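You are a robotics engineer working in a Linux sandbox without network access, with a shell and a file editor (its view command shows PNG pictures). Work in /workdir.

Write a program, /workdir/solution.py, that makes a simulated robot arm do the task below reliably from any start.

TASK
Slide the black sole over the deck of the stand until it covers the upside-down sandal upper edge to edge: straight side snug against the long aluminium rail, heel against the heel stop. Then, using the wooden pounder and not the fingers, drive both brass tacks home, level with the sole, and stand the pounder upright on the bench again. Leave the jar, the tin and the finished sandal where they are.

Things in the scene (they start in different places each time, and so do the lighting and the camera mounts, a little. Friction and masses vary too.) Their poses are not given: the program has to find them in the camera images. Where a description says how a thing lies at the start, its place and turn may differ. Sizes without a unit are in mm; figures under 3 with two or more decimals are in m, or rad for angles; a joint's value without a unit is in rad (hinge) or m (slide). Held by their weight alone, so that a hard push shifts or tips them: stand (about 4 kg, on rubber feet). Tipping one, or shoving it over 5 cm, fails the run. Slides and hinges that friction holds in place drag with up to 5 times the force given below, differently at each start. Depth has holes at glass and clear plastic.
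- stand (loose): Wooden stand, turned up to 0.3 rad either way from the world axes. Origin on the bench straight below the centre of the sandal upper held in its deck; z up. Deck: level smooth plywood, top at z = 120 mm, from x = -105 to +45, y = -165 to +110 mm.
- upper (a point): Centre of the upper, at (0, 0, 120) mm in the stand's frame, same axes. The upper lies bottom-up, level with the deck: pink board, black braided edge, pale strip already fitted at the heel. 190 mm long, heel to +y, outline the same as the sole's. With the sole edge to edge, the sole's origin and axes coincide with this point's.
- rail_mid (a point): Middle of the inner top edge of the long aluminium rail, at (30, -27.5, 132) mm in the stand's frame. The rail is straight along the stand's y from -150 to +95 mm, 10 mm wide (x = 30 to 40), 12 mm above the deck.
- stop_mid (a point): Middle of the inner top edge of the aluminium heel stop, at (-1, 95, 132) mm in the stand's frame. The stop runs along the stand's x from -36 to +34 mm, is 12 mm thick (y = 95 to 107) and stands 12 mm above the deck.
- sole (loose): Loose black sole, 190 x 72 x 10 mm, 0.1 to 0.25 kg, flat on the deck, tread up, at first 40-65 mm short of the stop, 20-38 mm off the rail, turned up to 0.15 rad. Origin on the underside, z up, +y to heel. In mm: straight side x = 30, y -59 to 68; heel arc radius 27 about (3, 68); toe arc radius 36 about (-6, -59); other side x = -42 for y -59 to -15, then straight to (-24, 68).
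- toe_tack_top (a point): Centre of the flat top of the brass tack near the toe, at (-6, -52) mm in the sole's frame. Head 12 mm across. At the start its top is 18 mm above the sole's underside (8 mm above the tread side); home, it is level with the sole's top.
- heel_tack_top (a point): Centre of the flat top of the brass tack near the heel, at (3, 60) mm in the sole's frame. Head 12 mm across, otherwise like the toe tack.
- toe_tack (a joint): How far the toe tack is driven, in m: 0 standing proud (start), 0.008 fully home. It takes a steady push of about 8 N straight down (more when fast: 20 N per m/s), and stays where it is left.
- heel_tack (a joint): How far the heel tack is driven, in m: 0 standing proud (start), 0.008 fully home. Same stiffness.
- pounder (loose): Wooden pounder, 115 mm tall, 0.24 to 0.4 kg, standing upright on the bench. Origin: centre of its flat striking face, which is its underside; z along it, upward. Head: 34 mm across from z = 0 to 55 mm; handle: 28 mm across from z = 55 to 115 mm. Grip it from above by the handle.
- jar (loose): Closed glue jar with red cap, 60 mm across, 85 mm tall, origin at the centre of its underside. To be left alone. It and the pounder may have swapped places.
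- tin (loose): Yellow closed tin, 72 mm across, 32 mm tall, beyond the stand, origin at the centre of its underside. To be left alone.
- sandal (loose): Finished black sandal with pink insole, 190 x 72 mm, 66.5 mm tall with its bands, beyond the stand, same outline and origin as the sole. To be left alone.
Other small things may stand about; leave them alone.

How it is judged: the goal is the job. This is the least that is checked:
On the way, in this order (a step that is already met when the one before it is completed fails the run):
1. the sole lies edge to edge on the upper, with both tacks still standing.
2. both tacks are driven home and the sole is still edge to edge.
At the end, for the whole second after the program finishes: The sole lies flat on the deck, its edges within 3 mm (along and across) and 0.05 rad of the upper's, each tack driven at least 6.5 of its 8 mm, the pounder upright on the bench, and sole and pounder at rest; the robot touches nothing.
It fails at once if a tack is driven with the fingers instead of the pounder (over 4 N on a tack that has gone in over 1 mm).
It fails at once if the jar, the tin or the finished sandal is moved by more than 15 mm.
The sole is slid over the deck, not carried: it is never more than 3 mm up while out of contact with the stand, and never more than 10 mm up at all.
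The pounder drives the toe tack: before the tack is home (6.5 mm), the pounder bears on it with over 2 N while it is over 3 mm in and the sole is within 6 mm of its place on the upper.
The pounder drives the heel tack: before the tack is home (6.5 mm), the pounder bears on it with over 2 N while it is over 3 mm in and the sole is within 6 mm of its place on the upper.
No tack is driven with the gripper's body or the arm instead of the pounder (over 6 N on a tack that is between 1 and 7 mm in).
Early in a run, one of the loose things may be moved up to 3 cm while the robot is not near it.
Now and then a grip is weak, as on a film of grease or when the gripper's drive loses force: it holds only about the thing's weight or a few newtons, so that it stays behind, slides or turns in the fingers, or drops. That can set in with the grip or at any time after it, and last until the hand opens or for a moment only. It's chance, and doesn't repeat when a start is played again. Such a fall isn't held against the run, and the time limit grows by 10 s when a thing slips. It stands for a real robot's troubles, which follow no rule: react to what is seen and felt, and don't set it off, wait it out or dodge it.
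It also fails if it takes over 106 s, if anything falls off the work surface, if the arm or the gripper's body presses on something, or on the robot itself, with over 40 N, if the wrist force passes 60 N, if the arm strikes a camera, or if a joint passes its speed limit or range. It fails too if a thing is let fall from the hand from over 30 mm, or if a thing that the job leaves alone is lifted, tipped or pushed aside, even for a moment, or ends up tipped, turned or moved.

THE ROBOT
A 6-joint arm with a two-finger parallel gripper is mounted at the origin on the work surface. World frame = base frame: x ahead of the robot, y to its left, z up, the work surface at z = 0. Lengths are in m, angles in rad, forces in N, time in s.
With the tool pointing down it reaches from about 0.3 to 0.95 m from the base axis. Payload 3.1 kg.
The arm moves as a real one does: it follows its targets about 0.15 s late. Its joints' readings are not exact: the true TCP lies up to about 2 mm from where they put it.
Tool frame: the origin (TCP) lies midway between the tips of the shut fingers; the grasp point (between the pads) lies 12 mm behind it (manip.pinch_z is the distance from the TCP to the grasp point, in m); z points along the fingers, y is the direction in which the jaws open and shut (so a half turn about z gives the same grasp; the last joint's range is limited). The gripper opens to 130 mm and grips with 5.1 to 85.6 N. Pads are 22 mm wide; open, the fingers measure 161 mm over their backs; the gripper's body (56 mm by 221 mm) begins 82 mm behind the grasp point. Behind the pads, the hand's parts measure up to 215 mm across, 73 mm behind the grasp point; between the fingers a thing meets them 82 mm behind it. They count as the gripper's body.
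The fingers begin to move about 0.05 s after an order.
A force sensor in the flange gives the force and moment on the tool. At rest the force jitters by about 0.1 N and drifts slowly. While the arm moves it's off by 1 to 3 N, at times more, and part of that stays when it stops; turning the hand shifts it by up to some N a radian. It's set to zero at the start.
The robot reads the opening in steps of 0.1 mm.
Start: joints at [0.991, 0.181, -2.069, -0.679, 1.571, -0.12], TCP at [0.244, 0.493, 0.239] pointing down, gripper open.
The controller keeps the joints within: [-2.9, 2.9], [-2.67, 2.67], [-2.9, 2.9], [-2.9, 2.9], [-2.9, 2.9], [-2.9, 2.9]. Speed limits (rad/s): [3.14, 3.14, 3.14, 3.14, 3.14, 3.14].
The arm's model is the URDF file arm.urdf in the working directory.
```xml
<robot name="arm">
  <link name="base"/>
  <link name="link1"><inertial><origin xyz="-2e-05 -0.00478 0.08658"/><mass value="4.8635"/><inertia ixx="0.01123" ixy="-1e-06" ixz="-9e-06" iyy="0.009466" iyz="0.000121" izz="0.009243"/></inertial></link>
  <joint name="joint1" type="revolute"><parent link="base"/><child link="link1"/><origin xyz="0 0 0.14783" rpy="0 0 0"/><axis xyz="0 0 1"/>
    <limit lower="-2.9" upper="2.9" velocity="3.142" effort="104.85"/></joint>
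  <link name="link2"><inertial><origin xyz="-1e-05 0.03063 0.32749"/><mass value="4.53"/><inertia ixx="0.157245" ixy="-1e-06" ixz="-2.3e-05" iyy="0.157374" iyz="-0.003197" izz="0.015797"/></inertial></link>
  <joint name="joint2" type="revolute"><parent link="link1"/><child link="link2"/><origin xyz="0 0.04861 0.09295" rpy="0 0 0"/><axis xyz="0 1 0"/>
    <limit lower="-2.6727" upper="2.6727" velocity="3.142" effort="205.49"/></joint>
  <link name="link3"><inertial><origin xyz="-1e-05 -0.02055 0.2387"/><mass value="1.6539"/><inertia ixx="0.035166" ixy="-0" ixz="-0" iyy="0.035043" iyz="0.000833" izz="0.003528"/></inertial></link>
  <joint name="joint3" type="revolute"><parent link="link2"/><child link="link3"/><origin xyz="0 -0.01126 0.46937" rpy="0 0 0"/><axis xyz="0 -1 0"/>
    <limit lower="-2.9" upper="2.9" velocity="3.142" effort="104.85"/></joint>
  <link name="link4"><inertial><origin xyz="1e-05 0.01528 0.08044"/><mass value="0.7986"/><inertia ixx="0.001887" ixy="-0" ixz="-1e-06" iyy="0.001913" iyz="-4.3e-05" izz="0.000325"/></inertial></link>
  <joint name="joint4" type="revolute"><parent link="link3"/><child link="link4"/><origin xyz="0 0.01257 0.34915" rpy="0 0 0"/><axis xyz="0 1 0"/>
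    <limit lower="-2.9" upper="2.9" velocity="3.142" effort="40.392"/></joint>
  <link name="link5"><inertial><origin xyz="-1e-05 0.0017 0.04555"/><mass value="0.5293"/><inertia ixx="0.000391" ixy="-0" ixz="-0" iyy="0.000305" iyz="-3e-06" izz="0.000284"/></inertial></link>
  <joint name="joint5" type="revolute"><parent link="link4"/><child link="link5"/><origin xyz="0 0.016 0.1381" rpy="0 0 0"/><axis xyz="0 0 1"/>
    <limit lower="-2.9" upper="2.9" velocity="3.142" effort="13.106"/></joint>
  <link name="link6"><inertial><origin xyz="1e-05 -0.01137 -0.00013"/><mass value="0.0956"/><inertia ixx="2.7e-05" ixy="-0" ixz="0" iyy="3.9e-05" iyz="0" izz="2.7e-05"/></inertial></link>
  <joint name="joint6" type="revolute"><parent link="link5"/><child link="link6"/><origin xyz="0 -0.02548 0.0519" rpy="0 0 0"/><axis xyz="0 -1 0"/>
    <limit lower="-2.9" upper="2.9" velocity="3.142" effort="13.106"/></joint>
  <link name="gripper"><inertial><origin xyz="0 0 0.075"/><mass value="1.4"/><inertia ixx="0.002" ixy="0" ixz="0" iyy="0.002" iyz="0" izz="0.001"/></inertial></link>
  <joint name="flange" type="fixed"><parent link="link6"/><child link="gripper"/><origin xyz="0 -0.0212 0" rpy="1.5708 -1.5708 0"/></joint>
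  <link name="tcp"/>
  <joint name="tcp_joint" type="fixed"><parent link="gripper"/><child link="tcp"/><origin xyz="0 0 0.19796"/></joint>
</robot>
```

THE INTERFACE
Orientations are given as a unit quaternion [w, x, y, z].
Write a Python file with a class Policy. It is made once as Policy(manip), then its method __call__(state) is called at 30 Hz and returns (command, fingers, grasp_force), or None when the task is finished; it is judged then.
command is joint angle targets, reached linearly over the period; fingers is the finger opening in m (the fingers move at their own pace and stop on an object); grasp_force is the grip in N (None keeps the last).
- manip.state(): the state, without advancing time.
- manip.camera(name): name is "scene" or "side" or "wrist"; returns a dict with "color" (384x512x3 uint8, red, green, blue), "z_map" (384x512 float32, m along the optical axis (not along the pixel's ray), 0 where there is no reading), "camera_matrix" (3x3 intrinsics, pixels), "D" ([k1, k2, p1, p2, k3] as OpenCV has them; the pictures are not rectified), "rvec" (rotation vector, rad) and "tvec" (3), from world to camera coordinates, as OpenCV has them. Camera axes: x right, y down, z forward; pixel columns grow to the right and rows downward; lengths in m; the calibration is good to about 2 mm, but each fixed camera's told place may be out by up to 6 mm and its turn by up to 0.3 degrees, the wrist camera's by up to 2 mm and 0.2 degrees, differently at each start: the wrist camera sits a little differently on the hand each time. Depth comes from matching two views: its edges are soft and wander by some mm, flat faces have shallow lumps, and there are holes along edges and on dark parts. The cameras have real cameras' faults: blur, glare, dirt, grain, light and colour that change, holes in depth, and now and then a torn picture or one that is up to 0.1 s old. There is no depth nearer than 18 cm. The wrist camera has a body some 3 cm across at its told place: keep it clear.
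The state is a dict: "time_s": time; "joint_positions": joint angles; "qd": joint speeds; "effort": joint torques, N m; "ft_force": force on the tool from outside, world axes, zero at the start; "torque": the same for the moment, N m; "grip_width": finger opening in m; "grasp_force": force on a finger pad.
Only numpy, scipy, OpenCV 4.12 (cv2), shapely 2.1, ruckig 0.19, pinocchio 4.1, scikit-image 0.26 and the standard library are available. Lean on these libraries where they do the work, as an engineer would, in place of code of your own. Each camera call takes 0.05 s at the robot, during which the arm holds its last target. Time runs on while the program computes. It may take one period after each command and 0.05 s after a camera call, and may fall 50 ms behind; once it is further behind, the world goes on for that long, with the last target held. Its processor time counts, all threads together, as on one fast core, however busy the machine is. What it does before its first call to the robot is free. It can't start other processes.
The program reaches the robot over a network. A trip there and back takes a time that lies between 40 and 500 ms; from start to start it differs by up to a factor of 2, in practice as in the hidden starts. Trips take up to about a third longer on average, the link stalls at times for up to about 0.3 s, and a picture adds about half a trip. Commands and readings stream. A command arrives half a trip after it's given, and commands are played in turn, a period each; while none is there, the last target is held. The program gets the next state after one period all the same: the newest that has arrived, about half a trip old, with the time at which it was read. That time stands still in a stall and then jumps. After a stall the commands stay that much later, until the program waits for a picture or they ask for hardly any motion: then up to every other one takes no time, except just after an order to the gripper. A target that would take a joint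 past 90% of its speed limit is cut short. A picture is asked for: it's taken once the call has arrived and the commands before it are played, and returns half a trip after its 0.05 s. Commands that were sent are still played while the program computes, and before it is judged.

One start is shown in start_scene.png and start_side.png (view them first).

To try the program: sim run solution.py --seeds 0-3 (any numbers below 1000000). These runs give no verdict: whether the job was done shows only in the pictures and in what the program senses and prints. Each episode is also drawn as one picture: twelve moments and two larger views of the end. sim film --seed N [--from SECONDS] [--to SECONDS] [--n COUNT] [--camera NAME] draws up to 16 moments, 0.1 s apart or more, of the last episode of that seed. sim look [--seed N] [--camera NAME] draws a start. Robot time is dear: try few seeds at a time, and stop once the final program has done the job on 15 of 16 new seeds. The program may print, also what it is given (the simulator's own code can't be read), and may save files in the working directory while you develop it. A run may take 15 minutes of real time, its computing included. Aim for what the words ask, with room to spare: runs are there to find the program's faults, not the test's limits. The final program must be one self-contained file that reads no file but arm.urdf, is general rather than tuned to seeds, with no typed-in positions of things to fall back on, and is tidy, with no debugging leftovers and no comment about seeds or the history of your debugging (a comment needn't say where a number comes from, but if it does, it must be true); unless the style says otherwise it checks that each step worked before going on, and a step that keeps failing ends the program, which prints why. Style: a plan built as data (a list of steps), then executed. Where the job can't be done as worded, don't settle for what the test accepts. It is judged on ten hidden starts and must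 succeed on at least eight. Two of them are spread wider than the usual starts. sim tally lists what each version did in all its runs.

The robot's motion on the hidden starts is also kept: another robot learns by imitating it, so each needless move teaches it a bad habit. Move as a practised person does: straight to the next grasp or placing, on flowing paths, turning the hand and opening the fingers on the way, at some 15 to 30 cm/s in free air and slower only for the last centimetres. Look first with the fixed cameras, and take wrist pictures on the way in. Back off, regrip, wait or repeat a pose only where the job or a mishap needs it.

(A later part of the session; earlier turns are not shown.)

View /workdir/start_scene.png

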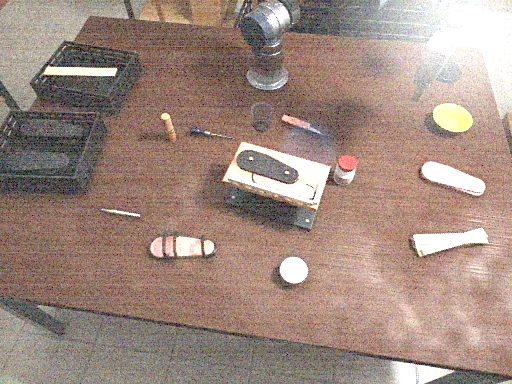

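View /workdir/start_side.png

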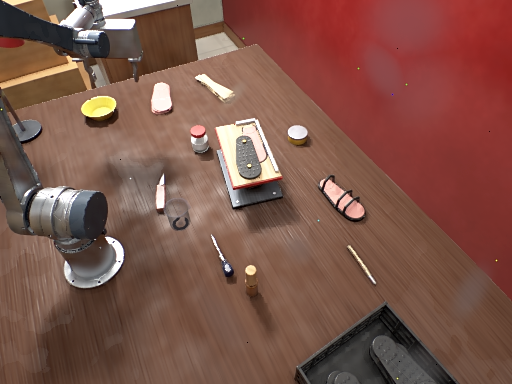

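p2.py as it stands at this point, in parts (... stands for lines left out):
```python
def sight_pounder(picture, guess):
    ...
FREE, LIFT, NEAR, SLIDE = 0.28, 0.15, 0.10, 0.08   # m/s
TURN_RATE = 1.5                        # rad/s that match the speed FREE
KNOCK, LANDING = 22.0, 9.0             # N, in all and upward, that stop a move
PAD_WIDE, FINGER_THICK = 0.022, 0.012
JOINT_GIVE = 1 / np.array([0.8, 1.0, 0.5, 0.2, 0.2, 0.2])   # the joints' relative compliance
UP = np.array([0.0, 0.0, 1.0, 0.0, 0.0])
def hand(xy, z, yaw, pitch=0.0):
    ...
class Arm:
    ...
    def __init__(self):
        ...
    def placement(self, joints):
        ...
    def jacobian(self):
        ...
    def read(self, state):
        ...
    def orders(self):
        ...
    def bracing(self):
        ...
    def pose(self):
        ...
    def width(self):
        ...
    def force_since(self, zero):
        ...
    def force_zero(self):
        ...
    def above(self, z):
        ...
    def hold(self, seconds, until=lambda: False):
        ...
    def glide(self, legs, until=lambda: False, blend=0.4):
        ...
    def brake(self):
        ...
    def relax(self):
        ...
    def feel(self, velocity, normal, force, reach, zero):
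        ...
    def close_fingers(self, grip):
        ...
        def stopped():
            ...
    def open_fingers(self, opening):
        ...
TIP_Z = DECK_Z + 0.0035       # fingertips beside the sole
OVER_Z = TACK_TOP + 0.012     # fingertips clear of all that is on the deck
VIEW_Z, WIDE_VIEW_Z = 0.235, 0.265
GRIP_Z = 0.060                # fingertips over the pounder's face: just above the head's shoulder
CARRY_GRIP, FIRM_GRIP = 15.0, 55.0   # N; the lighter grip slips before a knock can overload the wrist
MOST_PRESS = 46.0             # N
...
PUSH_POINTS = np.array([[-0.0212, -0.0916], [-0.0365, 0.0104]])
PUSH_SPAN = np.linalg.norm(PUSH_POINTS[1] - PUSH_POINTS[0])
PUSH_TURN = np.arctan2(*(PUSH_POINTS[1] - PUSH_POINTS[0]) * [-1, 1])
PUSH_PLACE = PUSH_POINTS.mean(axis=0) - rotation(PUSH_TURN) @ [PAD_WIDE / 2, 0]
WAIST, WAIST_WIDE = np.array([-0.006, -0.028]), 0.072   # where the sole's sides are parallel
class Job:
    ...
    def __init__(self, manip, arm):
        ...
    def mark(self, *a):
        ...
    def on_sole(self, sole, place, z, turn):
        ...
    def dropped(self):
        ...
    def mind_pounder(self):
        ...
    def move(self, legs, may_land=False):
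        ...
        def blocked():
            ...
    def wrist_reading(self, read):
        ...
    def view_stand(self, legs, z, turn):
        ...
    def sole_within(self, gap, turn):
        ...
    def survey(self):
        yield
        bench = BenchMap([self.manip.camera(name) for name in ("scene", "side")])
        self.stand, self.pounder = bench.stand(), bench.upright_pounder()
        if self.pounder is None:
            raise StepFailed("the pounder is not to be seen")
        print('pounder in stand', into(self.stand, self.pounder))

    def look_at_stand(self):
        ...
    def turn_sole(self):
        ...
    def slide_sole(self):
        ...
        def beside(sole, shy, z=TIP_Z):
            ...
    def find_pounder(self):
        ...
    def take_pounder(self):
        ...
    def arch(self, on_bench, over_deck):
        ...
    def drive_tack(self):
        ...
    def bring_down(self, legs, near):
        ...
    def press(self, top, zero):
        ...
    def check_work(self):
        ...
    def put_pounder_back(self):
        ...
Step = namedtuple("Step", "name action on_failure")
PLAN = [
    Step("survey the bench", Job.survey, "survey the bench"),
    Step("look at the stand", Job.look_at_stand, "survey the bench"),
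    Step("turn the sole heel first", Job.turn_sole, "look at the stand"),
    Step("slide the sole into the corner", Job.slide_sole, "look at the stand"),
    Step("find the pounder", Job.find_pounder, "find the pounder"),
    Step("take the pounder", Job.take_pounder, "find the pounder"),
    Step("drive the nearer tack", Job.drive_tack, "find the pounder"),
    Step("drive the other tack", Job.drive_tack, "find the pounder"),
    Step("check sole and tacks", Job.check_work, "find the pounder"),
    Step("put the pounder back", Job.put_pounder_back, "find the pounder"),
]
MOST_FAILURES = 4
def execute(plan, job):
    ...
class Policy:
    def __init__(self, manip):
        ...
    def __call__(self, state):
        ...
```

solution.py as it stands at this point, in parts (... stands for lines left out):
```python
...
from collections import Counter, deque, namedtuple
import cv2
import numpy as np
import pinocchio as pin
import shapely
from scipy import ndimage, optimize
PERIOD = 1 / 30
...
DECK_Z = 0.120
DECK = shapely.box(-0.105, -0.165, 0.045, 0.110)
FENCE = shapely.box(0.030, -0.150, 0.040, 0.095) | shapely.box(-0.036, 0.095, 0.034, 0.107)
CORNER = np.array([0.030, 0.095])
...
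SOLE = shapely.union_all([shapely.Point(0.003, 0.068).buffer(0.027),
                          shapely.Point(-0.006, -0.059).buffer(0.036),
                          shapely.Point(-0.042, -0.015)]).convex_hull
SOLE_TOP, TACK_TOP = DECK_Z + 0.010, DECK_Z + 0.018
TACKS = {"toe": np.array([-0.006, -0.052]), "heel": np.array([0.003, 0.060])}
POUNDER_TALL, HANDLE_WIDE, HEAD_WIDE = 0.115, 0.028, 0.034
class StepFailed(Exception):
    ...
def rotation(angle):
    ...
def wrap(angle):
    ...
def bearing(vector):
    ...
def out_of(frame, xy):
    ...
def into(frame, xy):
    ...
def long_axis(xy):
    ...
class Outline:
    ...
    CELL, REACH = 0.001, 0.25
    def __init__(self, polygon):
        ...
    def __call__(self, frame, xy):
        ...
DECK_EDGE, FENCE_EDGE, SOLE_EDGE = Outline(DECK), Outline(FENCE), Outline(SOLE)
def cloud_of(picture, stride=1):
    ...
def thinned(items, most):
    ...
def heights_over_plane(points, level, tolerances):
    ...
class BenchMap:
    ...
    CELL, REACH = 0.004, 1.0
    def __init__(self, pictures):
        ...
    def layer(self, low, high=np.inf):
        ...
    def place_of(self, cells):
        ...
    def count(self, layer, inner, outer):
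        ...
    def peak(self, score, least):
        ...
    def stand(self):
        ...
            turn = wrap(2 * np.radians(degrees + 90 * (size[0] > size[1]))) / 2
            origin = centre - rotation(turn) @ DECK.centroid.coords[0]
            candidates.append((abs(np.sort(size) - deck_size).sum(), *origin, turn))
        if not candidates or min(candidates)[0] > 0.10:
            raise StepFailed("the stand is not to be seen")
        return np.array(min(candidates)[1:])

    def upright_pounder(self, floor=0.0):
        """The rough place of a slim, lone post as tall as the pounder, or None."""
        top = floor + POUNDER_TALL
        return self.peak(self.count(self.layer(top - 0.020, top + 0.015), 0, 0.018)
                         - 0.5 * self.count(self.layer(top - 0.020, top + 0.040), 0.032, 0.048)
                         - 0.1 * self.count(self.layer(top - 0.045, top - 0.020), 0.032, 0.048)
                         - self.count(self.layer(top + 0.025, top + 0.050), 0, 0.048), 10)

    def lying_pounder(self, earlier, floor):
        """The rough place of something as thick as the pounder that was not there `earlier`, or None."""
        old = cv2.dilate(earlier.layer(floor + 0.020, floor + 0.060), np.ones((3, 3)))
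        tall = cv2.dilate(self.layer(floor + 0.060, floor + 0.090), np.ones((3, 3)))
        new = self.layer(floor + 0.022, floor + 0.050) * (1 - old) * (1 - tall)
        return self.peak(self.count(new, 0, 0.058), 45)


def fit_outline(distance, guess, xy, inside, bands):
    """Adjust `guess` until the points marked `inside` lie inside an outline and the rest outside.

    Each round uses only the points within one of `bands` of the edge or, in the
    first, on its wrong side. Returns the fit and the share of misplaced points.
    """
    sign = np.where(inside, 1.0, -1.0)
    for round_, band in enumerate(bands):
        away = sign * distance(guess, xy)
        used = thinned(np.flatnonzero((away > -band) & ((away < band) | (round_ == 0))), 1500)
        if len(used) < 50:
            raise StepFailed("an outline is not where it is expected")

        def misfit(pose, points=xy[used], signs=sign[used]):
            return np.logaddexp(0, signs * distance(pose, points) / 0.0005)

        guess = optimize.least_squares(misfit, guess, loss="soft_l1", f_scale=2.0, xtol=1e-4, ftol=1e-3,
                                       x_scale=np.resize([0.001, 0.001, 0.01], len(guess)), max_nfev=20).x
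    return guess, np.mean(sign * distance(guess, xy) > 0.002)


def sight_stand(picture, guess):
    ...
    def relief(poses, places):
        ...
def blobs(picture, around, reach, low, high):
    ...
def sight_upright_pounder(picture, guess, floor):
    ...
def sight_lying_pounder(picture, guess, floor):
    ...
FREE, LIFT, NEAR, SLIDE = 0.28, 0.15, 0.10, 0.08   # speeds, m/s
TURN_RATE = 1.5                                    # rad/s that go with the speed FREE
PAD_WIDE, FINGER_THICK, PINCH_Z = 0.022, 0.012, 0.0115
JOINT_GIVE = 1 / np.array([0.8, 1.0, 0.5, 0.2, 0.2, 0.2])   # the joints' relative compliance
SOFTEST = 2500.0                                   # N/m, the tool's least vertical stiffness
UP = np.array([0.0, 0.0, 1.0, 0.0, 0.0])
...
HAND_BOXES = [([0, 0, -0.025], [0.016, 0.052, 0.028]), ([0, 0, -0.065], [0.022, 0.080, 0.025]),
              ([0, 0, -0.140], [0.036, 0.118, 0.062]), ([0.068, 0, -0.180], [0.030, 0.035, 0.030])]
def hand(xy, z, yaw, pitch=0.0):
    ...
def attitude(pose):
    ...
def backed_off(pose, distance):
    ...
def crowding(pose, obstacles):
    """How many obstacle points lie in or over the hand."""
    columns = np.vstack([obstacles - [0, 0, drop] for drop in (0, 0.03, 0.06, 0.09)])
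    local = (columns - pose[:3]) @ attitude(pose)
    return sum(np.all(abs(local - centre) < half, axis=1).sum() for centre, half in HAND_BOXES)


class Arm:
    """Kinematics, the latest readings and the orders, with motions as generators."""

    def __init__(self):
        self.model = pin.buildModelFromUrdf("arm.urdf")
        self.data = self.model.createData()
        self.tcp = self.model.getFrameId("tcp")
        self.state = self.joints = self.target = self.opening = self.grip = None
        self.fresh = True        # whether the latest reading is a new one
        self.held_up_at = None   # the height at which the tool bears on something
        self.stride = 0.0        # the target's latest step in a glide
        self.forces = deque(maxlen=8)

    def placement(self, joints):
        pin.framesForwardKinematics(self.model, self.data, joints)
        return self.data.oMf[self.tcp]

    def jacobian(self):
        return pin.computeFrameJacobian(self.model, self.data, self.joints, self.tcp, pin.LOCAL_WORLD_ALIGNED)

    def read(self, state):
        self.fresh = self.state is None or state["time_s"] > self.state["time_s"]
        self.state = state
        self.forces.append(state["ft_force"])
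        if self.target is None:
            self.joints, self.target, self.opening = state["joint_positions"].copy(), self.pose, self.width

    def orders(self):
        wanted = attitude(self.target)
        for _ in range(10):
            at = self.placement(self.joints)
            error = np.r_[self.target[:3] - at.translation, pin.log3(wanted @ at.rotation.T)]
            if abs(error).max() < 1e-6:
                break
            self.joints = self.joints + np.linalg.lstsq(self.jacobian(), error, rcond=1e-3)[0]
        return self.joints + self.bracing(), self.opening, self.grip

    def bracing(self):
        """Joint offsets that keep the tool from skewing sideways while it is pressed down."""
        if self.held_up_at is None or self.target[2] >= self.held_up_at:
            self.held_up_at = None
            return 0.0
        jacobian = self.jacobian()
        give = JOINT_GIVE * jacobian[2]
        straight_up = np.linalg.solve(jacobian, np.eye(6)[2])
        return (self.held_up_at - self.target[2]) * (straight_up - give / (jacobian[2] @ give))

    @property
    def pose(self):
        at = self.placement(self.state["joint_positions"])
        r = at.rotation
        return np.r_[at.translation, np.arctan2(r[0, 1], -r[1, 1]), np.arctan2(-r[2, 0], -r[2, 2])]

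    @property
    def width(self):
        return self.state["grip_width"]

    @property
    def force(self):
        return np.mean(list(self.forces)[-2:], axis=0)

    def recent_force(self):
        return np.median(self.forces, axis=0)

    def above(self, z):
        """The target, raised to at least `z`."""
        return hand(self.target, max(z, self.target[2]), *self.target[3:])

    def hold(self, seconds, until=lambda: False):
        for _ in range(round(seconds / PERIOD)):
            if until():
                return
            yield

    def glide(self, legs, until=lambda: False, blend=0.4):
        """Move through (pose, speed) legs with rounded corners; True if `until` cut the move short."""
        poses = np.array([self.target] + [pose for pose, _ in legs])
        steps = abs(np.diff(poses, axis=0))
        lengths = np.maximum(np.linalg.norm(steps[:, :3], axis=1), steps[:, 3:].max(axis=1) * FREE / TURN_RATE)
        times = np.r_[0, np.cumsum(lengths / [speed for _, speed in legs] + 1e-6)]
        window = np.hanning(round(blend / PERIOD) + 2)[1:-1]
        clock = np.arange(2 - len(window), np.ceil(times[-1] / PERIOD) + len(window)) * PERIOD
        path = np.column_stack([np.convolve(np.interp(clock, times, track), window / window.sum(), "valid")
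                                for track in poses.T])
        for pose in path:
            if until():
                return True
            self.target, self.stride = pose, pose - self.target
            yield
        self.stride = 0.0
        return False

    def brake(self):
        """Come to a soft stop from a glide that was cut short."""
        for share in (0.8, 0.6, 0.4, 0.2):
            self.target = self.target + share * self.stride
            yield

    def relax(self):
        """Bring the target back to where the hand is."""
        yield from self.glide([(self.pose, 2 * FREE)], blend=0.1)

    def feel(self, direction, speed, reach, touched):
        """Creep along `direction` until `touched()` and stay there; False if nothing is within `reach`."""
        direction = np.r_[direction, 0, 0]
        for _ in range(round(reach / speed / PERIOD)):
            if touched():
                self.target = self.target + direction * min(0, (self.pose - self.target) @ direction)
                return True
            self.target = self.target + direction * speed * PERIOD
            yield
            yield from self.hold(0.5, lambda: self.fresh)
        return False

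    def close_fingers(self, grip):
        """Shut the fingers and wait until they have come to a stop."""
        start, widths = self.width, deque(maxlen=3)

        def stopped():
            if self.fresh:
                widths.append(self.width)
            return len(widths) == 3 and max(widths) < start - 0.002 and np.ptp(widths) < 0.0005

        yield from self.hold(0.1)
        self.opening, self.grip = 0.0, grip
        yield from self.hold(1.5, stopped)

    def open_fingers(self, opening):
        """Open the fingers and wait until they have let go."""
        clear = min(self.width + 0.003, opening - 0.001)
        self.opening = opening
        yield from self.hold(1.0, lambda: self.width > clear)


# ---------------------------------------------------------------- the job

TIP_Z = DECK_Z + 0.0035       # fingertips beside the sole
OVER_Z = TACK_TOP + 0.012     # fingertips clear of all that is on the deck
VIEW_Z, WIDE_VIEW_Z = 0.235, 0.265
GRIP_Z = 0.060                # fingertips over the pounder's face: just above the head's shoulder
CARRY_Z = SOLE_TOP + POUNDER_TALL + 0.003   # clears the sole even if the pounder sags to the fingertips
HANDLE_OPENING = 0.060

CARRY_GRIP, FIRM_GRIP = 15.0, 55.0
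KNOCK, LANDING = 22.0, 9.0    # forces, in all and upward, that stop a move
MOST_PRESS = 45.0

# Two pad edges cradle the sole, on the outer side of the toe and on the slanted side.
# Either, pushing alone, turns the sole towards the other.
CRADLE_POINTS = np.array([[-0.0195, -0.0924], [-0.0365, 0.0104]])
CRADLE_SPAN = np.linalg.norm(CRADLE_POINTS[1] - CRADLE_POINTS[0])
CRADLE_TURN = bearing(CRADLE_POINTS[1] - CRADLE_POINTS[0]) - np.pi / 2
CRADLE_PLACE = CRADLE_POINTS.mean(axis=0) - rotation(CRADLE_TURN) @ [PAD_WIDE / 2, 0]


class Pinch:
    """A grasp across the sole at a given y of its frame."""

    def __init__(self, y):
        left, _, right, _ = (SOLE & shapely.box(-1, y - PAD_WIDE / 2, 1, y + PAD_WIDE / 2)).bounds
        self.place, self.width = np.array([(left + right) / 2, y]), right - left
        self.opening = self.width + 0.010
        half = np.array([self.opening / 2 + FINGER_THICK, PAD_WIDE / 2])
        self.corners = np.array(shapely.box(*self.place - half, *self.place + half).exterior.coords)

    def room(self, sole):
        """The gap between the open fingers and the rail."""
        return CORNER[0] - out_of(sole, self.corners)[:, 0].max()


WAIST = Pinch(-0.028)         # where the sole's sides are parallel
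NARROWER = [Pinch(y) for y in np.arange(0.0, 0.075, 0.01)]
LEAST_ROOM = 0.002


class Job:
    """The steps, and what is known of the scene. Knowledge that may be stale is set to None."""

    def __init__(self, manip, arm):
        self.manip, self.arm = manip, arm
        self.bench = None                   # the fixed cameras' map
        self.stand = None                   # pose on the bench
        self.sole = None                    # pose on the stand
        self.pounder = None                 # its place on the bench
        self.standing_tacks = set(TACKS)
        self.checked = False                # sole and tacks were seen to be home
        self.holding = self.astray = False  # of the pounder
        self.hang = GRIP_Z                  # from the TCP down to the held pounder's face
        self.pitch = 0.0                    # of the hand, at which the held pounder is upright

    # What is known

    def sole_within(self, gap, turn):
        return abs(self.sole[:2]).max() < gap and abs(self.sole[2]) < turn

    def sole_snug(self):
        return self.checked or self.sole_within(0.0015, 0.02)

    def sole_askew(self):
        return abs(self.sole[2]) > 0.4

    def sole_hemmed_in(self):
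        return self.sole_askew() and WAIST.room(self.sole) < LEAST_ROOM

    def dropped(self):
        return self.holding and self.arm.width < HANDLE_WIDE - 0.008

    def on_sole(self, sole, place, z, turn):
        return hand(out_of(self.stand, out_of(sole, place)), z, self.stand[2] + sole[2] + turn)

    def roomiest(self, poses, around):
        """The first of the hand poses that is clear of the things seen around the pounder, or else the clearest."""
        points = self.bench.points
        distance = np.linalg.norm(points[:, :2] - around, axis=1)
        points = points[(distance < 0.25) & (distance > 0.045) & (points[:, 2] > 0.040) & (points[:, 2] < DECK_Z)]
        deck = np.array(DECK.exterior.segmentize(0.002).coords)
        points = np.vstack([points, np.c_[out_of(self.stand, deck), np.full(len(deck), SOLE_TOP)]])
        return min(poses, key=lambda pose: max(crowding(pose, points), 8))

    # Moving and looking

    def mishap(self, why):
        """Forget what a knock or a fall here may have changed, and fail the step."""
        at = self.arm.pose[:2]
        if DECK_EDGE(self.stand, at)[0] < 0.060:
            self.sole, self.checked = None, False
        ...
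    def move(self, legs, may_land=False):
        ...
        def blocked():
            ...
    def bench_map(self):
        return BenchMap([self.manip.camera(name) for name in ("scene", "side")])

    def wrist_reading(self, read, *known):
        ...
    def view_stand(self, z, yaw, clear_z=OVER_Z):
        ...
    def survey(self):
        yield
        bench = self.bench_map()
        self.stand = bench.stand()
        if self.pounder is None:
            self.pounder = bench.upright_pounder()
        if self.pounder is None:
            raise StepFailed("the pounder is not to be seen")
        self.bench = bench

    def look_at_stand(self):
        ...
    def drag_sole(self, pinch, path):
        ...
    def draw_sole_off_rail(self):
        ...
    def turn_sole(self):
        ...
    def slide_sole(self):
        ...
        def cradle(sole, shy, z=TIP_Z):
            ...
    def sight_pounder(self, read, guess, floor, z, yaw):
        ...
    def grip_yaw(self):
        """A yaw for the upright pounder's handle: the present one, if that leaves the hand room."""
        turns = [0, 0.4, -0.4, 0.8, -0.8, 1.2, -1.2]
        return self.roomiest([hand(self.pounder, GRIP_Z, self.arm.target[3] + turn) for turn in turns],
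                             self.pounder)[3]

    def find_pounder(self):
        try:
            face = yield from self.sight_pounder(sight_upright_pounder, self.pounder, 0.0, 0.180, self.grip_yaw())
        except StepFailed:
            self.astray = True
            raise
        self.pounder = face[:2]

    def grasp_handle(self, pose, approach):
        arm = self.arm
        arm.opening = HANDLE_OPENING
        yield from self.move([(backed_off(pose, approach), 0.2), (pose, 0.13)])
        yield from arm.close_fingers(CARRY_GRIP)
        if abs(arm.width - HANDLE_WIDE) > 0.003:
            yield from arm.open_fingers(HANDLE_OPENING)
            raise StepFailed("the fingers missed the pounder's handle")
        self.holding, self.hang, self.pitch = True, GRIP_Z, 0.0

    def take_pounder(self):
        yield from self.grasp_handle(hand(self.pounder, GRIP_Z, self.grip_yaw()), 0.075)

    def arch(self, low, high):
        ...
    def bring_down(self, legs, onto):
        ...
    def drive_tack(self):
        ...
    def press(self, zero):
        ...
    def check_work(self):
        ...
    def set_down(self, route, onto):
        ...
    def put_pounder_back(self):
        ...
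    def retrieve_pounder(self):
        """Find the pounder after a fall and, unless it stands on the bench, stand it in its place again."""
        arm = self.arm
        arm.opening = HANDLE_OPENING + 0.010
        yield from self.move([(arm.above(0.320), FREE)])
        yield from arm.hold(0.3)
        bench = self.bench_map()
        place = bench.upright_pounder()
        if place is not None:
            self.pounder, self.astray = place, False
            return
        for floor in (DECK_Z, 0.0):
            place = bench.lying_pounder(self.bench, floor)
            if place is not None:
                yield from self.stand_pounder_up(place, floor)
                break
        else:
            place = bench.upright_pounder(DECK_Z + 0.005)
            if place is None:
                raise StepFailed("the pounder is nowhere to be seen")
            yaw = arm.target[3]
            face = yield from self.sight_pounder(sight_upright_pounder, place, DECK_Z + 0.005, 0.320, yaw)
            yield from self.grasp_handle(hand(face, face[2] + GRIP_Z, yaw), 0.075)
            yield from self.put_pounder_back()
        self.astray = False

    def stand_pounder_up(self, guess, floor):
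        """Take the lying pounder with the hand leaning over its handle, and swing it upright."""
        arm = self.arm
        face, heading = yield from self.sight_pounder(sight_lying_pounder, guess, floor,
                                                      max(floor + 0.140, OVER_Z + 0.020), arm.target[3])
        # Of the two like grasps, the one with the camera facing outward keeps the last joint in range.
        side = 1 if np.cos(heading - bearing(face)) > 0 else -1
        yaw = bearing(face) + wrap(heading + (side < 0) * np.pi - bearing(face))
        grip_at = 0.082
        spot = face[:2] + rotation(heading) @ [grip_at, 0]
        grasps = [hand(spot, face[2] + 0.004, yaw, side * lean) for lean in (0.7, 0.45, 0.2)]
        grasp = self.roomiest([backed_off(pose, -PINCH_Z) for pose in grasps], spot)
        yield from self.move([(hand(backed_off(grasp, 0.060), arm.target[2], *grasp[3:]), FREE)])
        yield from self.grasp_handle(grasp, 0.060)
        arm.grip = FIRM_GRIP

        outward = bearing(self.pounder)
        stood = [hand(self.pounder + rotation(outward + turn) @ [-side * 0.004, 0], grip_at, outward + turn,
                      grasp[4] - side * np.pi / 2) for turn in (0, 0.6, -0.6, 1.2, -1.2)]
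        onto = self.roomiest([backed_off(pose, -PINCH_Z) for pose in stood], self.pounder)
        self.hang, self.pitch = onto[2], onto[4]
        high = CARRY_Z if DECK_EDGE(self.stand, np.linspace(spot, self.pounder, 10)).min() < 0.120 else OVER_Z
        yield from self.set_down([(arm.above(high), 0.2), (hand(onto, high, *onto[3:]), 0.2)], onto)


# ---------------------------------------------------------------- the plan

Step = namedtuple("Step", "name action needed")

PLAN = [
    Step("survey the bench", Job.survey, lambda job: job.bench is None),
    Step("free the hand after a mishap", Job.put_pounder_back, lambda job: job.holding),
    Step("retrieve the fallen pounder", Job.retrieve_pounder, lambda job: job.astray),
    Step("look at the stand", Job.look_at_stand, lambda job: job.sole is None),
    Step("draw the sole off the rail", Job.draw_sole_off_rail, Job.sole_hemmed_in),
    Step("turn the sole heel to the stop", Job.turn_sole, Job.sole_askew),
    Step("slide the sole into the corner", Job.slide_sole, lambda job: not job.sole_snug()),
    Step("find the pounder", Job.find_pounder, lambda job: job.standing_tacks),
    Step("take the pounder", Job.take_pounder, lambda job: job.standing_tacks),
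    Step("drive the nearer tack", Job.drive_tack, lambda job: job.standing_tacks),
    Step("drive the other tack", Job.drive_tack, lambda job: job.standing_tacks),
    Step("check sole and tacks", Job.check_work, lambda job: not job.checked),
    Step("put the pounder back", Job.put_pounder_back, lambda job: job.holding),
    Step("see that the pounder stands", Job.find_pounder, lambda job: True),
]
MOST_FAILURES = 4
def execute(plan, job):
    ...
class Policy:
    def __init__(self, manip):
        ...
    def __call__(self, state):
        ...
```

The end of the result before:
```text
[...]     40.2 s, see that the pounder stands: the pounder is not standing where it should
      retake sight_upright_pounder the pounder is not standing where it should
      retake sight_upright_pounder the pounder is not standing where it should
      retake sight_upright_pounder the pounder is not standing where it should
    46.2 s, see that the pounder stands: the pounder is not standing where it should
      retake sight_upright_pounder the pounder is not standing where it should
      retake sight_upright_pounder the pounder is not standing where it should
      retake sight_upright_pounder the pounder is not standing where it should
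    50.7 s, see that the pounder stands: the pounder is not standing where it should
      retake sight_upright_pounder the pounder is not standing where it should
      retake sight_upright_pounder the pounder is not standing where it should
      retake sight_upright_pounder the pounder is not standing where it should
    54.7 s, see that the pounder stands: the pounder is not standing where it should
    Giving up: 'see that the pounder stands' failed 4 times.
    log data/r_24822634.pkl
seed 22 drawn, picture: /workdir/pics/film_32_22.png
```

```bash
cd /workdir; cat > /tmp/t8.py <<'E'
import sys;sys.path.insert(0,'.')
from solution import *
import pickle
rows=[]
for f in sys.argv[1:]:
    L=pickle.load(open(f,'rb'));P=L['pics'];B0=BenchMap([P[0][1],P[1][1]])
    ks=[i for i,p in enumerate(P) if p[0]=='scene'][1:]
    for k in ks[:2]:
        B=BenchMap([P[k][1],P[k+1][1]]);print(B.upright_pounder(),B.lying_pounder(B0,DECK_Z),B.lying_pounder(B0,0),B.upright_pounder(.125))
        rows.append(np.hstack([P[j][1]['color'][...,::-1] for j in (k,k+1,k+2)]))
cv2.imwrite('/tmp/a.png',np.vstack(rows))
E
python3 /tmp/t8.py data/r_24728983.pkl data/r_24822634.pkl
```

View /tmp/a.png

```text
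[ 0.71  -0.014] None [ 0.586 -0.11 ] None
[ 0.71 -0.01] None [ 0.582 -0.106] None
[ 0.17  -0.646] None [0.438 0.19 ] None
[ 0.454 -0.002] None [0.438 0.19 ] None
```

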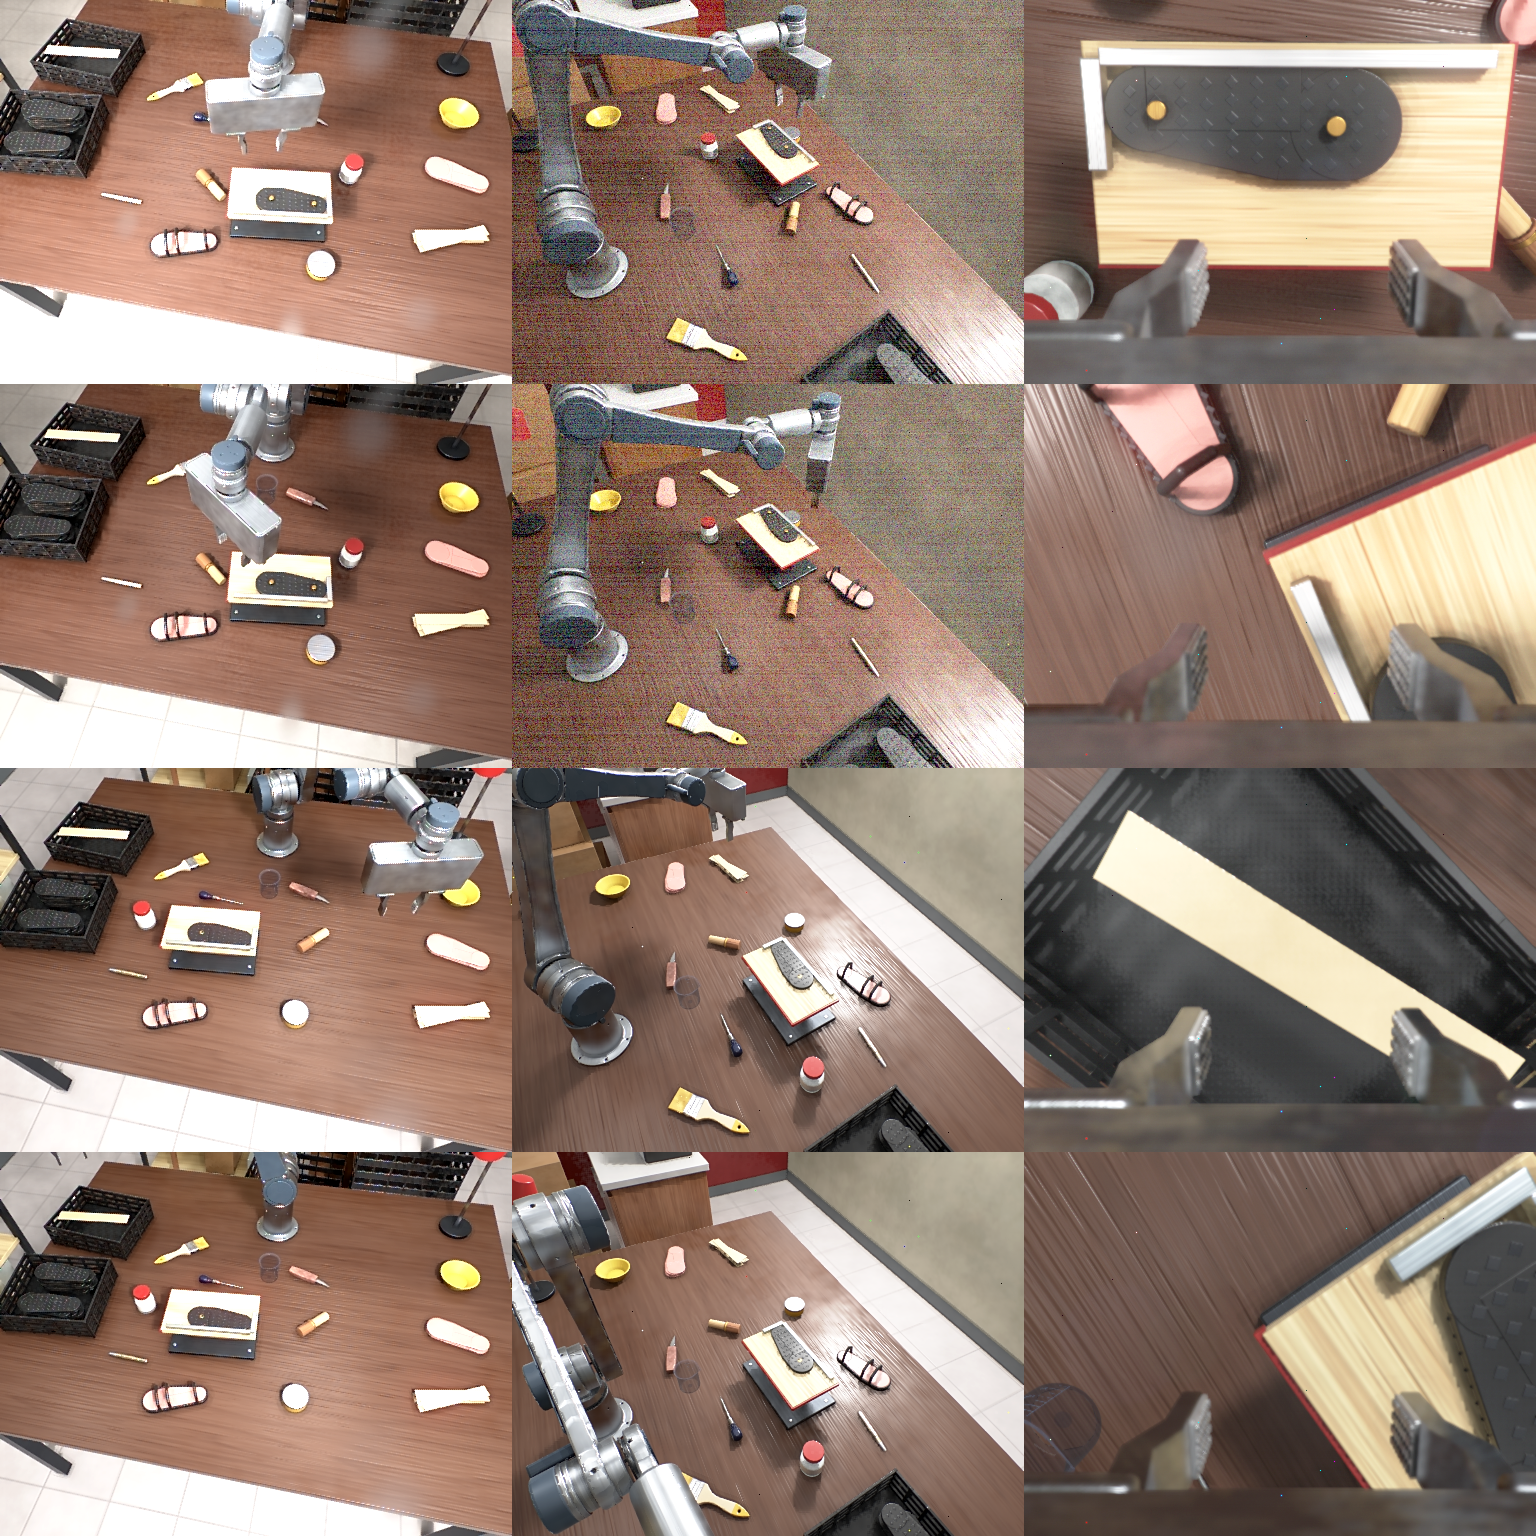

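```bash
cd /workdir; python3 - <<'E'
s=open('solution.py').read()
def rep(a,b):
    global s
    assert s.count(a)==1,(a,s.count(a)); s=s.replace(a,b)
def cut(a,b,new):
    global s
    i=s.index(a);j=s.index(b,i);s=s[:i]+new+s[j:]
cut("    def upright_pounder","def fit_outline",'''    def floor_mask(self, stand, floor):
        """The cells over the deck, if `floor` is its height, or else the cells clear of it."""
        cells = np.indices(self.layer(0.0, 0.0).shape)
        edge = DECK_EDGE(stand, self.place_of(cells.reshape(2, -1).T)).reshape(cells.shape[1:])
        return edge < 0.015 if floor else edge > 0.015

    def upright_pounder(self, stand, floor):
        """The rough place of a slim, lone post as tall as the pounder, or None."""
        top, mask = floor + POUNDER_TALL, self.floor_mask(stand, floor)
        return self.peak(self.count(self.layer(top - 0.020, top + 0.022) * mask, 0, 0.018)
                         - self.count(self.layer(top - 0.045, top + 0.050) * mask, 0.036, 0.060)
                         - self.count(self.layer(top + 0.032, top + 0.060), 0, 0.024), 16)

    def lying_pounder(self, stand, floor, earlier):
        """The rough place of something as thick as the pounder that was not there `earlier`, or None."""
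        old = cv2.dilate(earlier.layer(floor + 0.020, floor + 0.060), np.ones((3, 3)))
        tall = cv2.dilate(self.layer(floor + 0.060, floor + 0.090), np.ones((3, 3)))
        new = self.layer(floor + 0.022, floor + 0.050) * self.floor_mask(stand, floor) * (1 - old) * (1 - tall)
        return self.peak(self.count(new, 0, 0.058), 45)


''')
rep("self.pounder = bench.upright_pounder()","self.pounder = bench.upright_pounder(self.stand, 0.0)")
cut("        place = bench.upright_pounder()\n","    def stand_pounder_up",'''        for floor in (0.0, DECK_Z):
            place = bench.upright_pounder(self.stand, floor)
            if place is not None:
                yield from self.fetch_upright_pounder(place, floor)
                break
            place = bench.lying_pounder(self.stand, floor, self.bench)
            if place is not None:
                yield from self.stand_pounder_up(place, floor)
                break
        else:
            raise StepFailed("the pounder is nowhere to be seen")
        self.astray = False

    def fetch_upright_pounder(self, guess, floor):
        if not floor:
            self.pounder = guess
            return
        yaw = self.arm.target[3]
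        face = yield from self.sight_pounder(sight_upright_pounder, guess, floor, floor + 0.200, yaw)
        yield from self.grasp_handle(hand(face, face[2] + GRIP_Z, yaw), 0.075)
        yield from self.put_pounder_back()

''')
rep('''        turns = [0, 0.4, -0.4, 0.8, -0.8, 1.2, -1.2]
        return self.roomiest([hand(self.pounder, GRIP_Z, self.arm.target[3] + turn) for turn in turns],
                             self.pounder)[3]''','''        outward = bearing(self.pounder)
        present = np.clip(self.arm.target[3], outward - 1.5, outward + 1.5)
        yaws = [present + turn for turn in (0, 0.4, -0.4, 0.8, -0.8, 1.2, -1.2)]
        return self.roomiest([hand(self.pounder, GRIP_Z, yaw) for yaw in yaws], self.pounder)[3]''')
open('solution.py','w').write(s)
E
cat > /tmp/t9.py <<'E'
import sys;sys.path.insert(0,'.')
from solution import *
import pickle,glob,time
np.set_printoptions(precision=3,suppress=True,linewidth=170)
def peak(self,score,least):
    i=np.unravel_index(score.argmax(),score.shape);s2=score.copy().astype('f4');cv2.circle(s2,(int(i[1]),int(i[0])),18,0,-1)
    return f"{self.place_of(i)} {score.max():.0f}/{s2.max():.0f}"
BenchMap.peak=peak
for f in sorted(glob.glob('data/r*')):
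    L=pickle.load(open(f,'rb'));P=L['pics'];B0=BenchMap([P[0][1],P[1][1]]);S=B0.stand()
    t=time.process_time();print(f,B0.upright_pounder(S,0),round(time.process_time()-t,3))
    for k in [i for i,p in enumerate(P) if p[0]=='scene'][1:]:
        B=BenchMap([P[k][1],P[k+1][1]]);print('    ',B.upright_pounder(S,0),B.lying_pounder(S,0,B0),B.upright_pounder(S,DECK_Z),B.lying_pounder(S,DECK_Z,B0))
E
OMP_NUM_THREADS=1 python3 /tmp/t9.py
```

```text
data/r_24314944.pkl [0.506 0.254] 41/2 0.035
data/r_24329813.pkl [0.35  0.338] 43/2 0.032
data/r_24334019.pkl [ 0.522 -0.342] 50/3 0.051
data/r_24336286.pkl [ 0.586 -0.342] 44/3 0.05
data/r_24385760.pkl [ 0.498 -0.434] 47/1 0.037
data/r_24386355.pkl [0.45  0.346] 31/2 0.043
data/r_24592555.pkl [ 0.498 -0.434] 47/1 0.032
     [ 0.506 -0.418] 47/2 [ 0.486 -0.666] 17/12 [ 0.006 -0.794] 0/0 [ 0.586 -0.158] 4/4
data/r_24637780.pkl [0.45  0.346] 31/2 0.043
     [0.454 0.294] 43/3 [ 0.082 -0.594] 22/20 [0.606 0.074] 1/0 [ 0.002 -0.998] 0/0
data/r_24671942.pkl [ 0.474 -0.218] 52/1 0.045
data/r_24728983.pkl [ 0.434 -0.318] 50/4 0.045
     [0.57  0.258] 2/2 [ 0.586 -0.11 ] 224/98 [0.69  0.198] 1/1 [ 0.002 -0.998] 0/0
     [ 0.342 -0.026] 3/3 [ 0.582 -0.106] 209/86 [0.65  0.058] 1/0 [0.586 0.03 ] 6/6
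     [0.634 0.258] 4/2 [ 0.582 -0.106] 166/77 [0.598 0.01 ] 1/1 [ 0.614 -0.03 ] 7/6
     [0.618 0.258] 3/2 [ 0.582 -0.106] 219/97 [ 0.058 -0.814] 0/0 [ 0.002 -0.998] 0/0
data/r_24822634.pkl [0.514 0.382] 45/4 0.045
     [0.002 0.202] 4/3 [0.438 0.19 ] 203/88 [ 0.046 -0.794] 0/0 [ 0.002 -0.998] 0/0
     [ 0.434 -0.242] 7/5 [0.438 0.19 ] 205/90 [0.006 0.554] 0/0 [ 0.002 -0.998] 0/0
     [ 0.434 -0.262] 3/2 [0.438 0.19 ] 204/90 [ 0.026 -0.522] 0/0 [ 0.002 -0.998] 0/0
     [ 0.422 -0.114] 3/3 [0.434 0.186] 207/96 [0.05 0.53] 0/0 [ 0.002 -0.998] 0/0
data/run_23445569.pkl [ 0.342 -0.378] 57/1 0.047
data/run_23459482.pkl [ 0.522 -0.342] 46/3 0.05
data/run_23729103.pkl [ 0.434 -0.318] 50/4 0.031
data/run_23737942.pkl [0.506 0.254] 41/2 0.048
data/run_23740976.pkl [0.514 0.382] 45/4 0.046
data/run_23784093.pkl [ 0.538 -0.274] 38/4 0.048
data/run_23907560.pkl [ 0.538 -0.274] 38/4 0.044
data/run_23910396.pkl [0.398 0.222] 35/4 0.042
data/run_23919225.pkl [ 0.57  -0.394] 56/3 0.042
data/run_23921255.pkl [0.35  0.338] 43/2 0.033
data/run_23965684.pkl [ 0.498 -0.434] 47/1 0.032
data/run_23966772.pkl [0.502 0.35 ] 45/1 0.035
data/run_23973349.pkl [ 0.522 -0.382] 54/2 0.037
data/run_23975996.pkl [ 0.586 -0.342] 44/3 0.046
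data/run_24009268.pkl [ 0.474 -0.218] 52/1 0.049
data/run_24025232.pkl [0.45  0.346] 31/2 0.036
```

```bash
cd /workdir; python3 - <<'E'
s=open('solution.py').read()
def rep(a,b):
    global s
    assert s.count(a)==1,(a,s.count(a)); s=s.replace(a,b)
def cut(a,b,new):
    global s
    i=s.index(a);j=s.index(b,i);s=s[:i]+new+s[j:]
rep("0, 0.024), 16)","0, 0.024), 14)")
rep("self.count(new, 0, 0.058), 45)","self.count(new, 0, 0.058), 70)")
cut("    def roomiest","    # Moving and looking",'''    def roomiest(self, poses, around):
        """The first hand pose that is clear of the things around the pounder, else the clearest; and if it is clear."""
        distance = np.linalg.norm(self.clutter[:, :2] - around, axis=1)
        heights = self.clutter[:, 2]
        deck = out_of(self.stand, DECK.exterior.segmentize(0.002).coords)
        points = np.vstack([self.clutter[(distance < 0.25) & (distance > 0.045) & (heights > 0.040) & (heights < DECK_Z)],
                            np.c_[deck, np.full(len(deck), SOLE_TOP)]])
        excess = [max(crowding(pose, points) - STRAY_POINTS, 0) for pose in poses]
        return poses[np.argmin(excess)], min(excess) == 0

''')
rep("MOST_PRESS = 45.0\n","MOST_PRESS = 45.0\nSTRAY_POINTS = 8              # depth points in the hand's way that count as noise\n")
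rep("for yaw in yaws], self.pounder)[3]","for yaw in yaws], self.pounder)[0][3]")
rep('''        self.bench = None                   # the fixed cameras' map
''','''        self.bench = None                   # the fixed cameras' map from the survey
        self.clutter = None                 # their latest points
''')
rep('''        return BenchMap([self.manip.camera(name) for name in ("scene", "side")])
''','''        bench = BenchMap([self.manip.camera(name) for name in ("scene", "side")])
        self.clutter = bench.points
        return bench
''')
rep("def grasp_handle(self, pose, approach):","def grasp_pounder(self, pose, approach):")
s=s.replace("grasp_handle","grasp_pounder")
rep('''        if abs(arm.width - HANDLE_WIDE) > 0.003:
            yield from arm.open_fingers(HANDLE_OPENING)
            raise StepFailed("the fingers missed the pounder's handle")
        self.holding, self.hang, self.pitch = True, GRIP_Z, 0.0
''','''        if abs(arm.width - width) > 0.003:
            yield from arm.open_fingers(HANDLE_OPENING)
            raise StepFailed("the fingers missed the pounder")
        self.holding, self.hang, self.pitch = True, GRIP_Z, 0.0
''')
rep("def grasp_pounder(self, pose, approach):","def grasp_pounder(self, pose, approach=0.075, width=HANDLE_WIDE):")
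rep("self.grip_yaw()), 0.075)","self.grip_yaw()))")
rep("face[2] + GRIP_Z, yaw), 0.075)","face[2] + GRIP_Z, yaw))")
cut("    def stand_pounder_up","# ---------------------------------------------------------------- the plan",'''    def lying_grasp(self, guess, floor, leans, grip_at):
        """Measure the lying pounder; a grasp `grip_at` from its face, leaning towards its handle's end."""
        face, heading = yield from self.sight_pounder(sight_lying_pounder, guess, floor,
                                                      max(floor + 0.140, OVER_Z + 0.020), self.arm.target[3])
        # Of two like grasps, the one with the camera facing outward keeps the last joint in range.
        side = 1 if np.cos(heading - bearing(face)) > 0 else -1
        yaw = bearing(face) + wrap(heading + (side < 0) * np.pi - bearing(face))
        spot = face[:2] + rotation(heading) @ [grip_at, 0]
        grasps = [backed_off(hand(spot, face[2] + AXIS_RISE, yaw, side * lean), -PINCH_Z) for lean in leans]
        return *self.roomiest(grasps, spot), side

    def take_lying_pounder(self, grasp, width):
        above = hand(backed_off(grasp, 0.060), self.arm.target[2], *grasp[3:])
        yield from self.move([(above, FREE)])
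        yield from self.grasp_pounder(grasp, 0.060, width)
        self.arm.grip = FIRM_GRIP
        self.hang, self.pitch = grasp[2], grasp[4]

    def draw_pounder_clear(self, guess):
        """Take the lying pounder by its head and lay it down farther from the stand; returns the new place."""
        grasp, clear, _ = yield from self.lying_grasp(guess, 0.0, (0.0, -0.35, 0.35, -0.7), 0.038)
        if not clear:
            raise StepFailed("the fallen pounder is out of the hand's reach")
        yield from self.take_lying_pounder(grasp, HEAD_WIDE)
        local = into(self.stand, grasp[:2])
        away = rotation(self.stand[2]) @ (local - np.clip(local, DECK.bounds[:2], DECK.bounds[2:]))
        shift = np.r_[0.090 * away / np.linalg.norm(away), 0, 0, 0]
        yield from self.set_down([(grasp + 0.030 * UP, LIFT)], grasp + shift)
        return guess + shift[:2]

    def stand_pounder_up(self, guess, floor):
        """Take the lying pounder with the hand leaning over its handle, and swing it upright."""
        leans, grip_at = (0.7, 0.45, 0.2), 0.082
        grasp, clear, side = yield from self.lying_grasp(guess, floor, leans, grip_at)
        if not clear and not floor:
            guess = yield from self.draw_pounder_clear(guess)
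            grasp, _, side = yield from self.lying_grasp(guess, floor, leans, grip_at)
        yield from self.take_lying_pounder(grasp, HANDLE_WIDE)

        yaws = bearing(self.pounder) + np.array([0, 0.6, -0.6, 1.2, -1.2])
        stood = [hand(self.pounder, grip_at, yaw, grasp[4] - side * np.pi / 2) for yaw in yaws]
        onto, _ = self.roomiest([backed_off(pose, -PINCH_Z) for pose in stood], self.pounder)
        self.hang, self.pitch = onto[2], onto[4]
        by_deck = DECK_EDGE(self.stand, np.linspace(grasp, onto, 10)[:, :2]).min() < 0.150
        high = CARRY_Z if by_deck else OVER_Z
        yield from self.set_down([(self.arm.above(high), 0.2), (hand(onto, high, *onto[3:]), 0.2)], onto)


''')
rep("HANDLE_OPENING = 0.060\n","HANDLE_OPENING = 0.060\nAXIS_RISE = 0.003             # a lying pounder is gripped this far above its axis, to clear the bench\n")
open('solution.py','w').write(s)
E
cat solution.py wrap.py meddle.py > devm.py
t(){ echo "$2" > mode.txt; echo "=== $2"; sim run devm.py --seeds $1 | grep -v "run$"; }
t 42 "nearer d>0.16 20"; t 22 "back e>0.08 20"
```

```text
=== nearer d>0.16 20
seed 42: stopped at 33.21 s: the force at the wrist passed 60 N (33.21 s, 0.12 s of it while the program computed)
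  peaks (forces smoothed over 0.04 s; joint_speed as a share of its limit): {'wrist_N': 73.69, 'joint_speed': 0.9}
  printed:
      3.0 stand [0.6562 0.1374 0.1317] sole [-36.9485 -40.3367  85.6035] tacks [8.0, 7.8]
      10.2 stand [0.6559 0.1375 0.1314] sole [-0.2199 -0.3428  0.526 ] tacks [7.7, 8.0]
      12.6 upright [ 0.4399 -0.3337 -0.0002]
      MEDDLE 15.725 [ 0.5162 -0.1864  0.2088  0.2956  0.    ]
    16.8 s, drive the nearer tack: the pounder slipped out of the fingers
      19.6 lying (array([ 0.5441, -0.1513,  0.0164]), np.float64(0.8773182219273655))
      20.4 lying (array([ 0.5442, -0.151 ,  0.0163]), np.float64(0.8736002832310252))
      26.8 lying (array([ 0.54  , -0.2428,  0.0164]), np.float64(0.8675823221433762))
seed 42 drawn, picture: /workdir/pics/film_33_42.png
=== back e>0.08 20
seed 22: ran (47.79 s)
  peaks (forces smoothed over 0.04 s; joint_speed as a share of its limit): {'wrist_N': 28.98, 'joint_speed': 0.73}
  printed:
      3.4 stand [ 0.5552 -0.088   0.1051] sole [  -33.6776   -52.1846 -3085.1648] tacks [7.8, 7.6]
      11.4 stand [ 0.5551 -0.0881  0.1073] sole [-24.6631 -29.1087  -3.9267] tacks [7.6, 8.1]
      18.0 stand [ 0.5553 -0.0884  0.1057] sole [-0.1177  0.2242 -4.7199] tacks [7.9, 7.7]
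      20.6 upright [ 0.5354  0.366  -0.0001]
       hang 60.1 F [-3.   1.7 21.1]
       hang 59.7 F [-6.2  2.4 23.9]
      30.8 stand [ 0.5552 -0.0883  0.1059] sole [-0.1963  0.1702 -2.6494] tacks [0.1, 0.4]
      MEDDLE 31.9917 [0.5209 0.1076 0.2341 0.2712 0.    ]
    33.1 s, put the pounder back: the pounder slipped out of the fingers
      36.4 lying (array([0.4957, 0.152 , 0.0161]), np.float64(2.226009819527776))
      46.0 upright [ 0.5326  0.3632 -0.0002]
    Done: the sole is in place, both tacks are home and the pounder stands on the bench.
    log data/r_25057312.pkl
seed 22 drawn, picture: /workdir/pics/film_34_22.png
```

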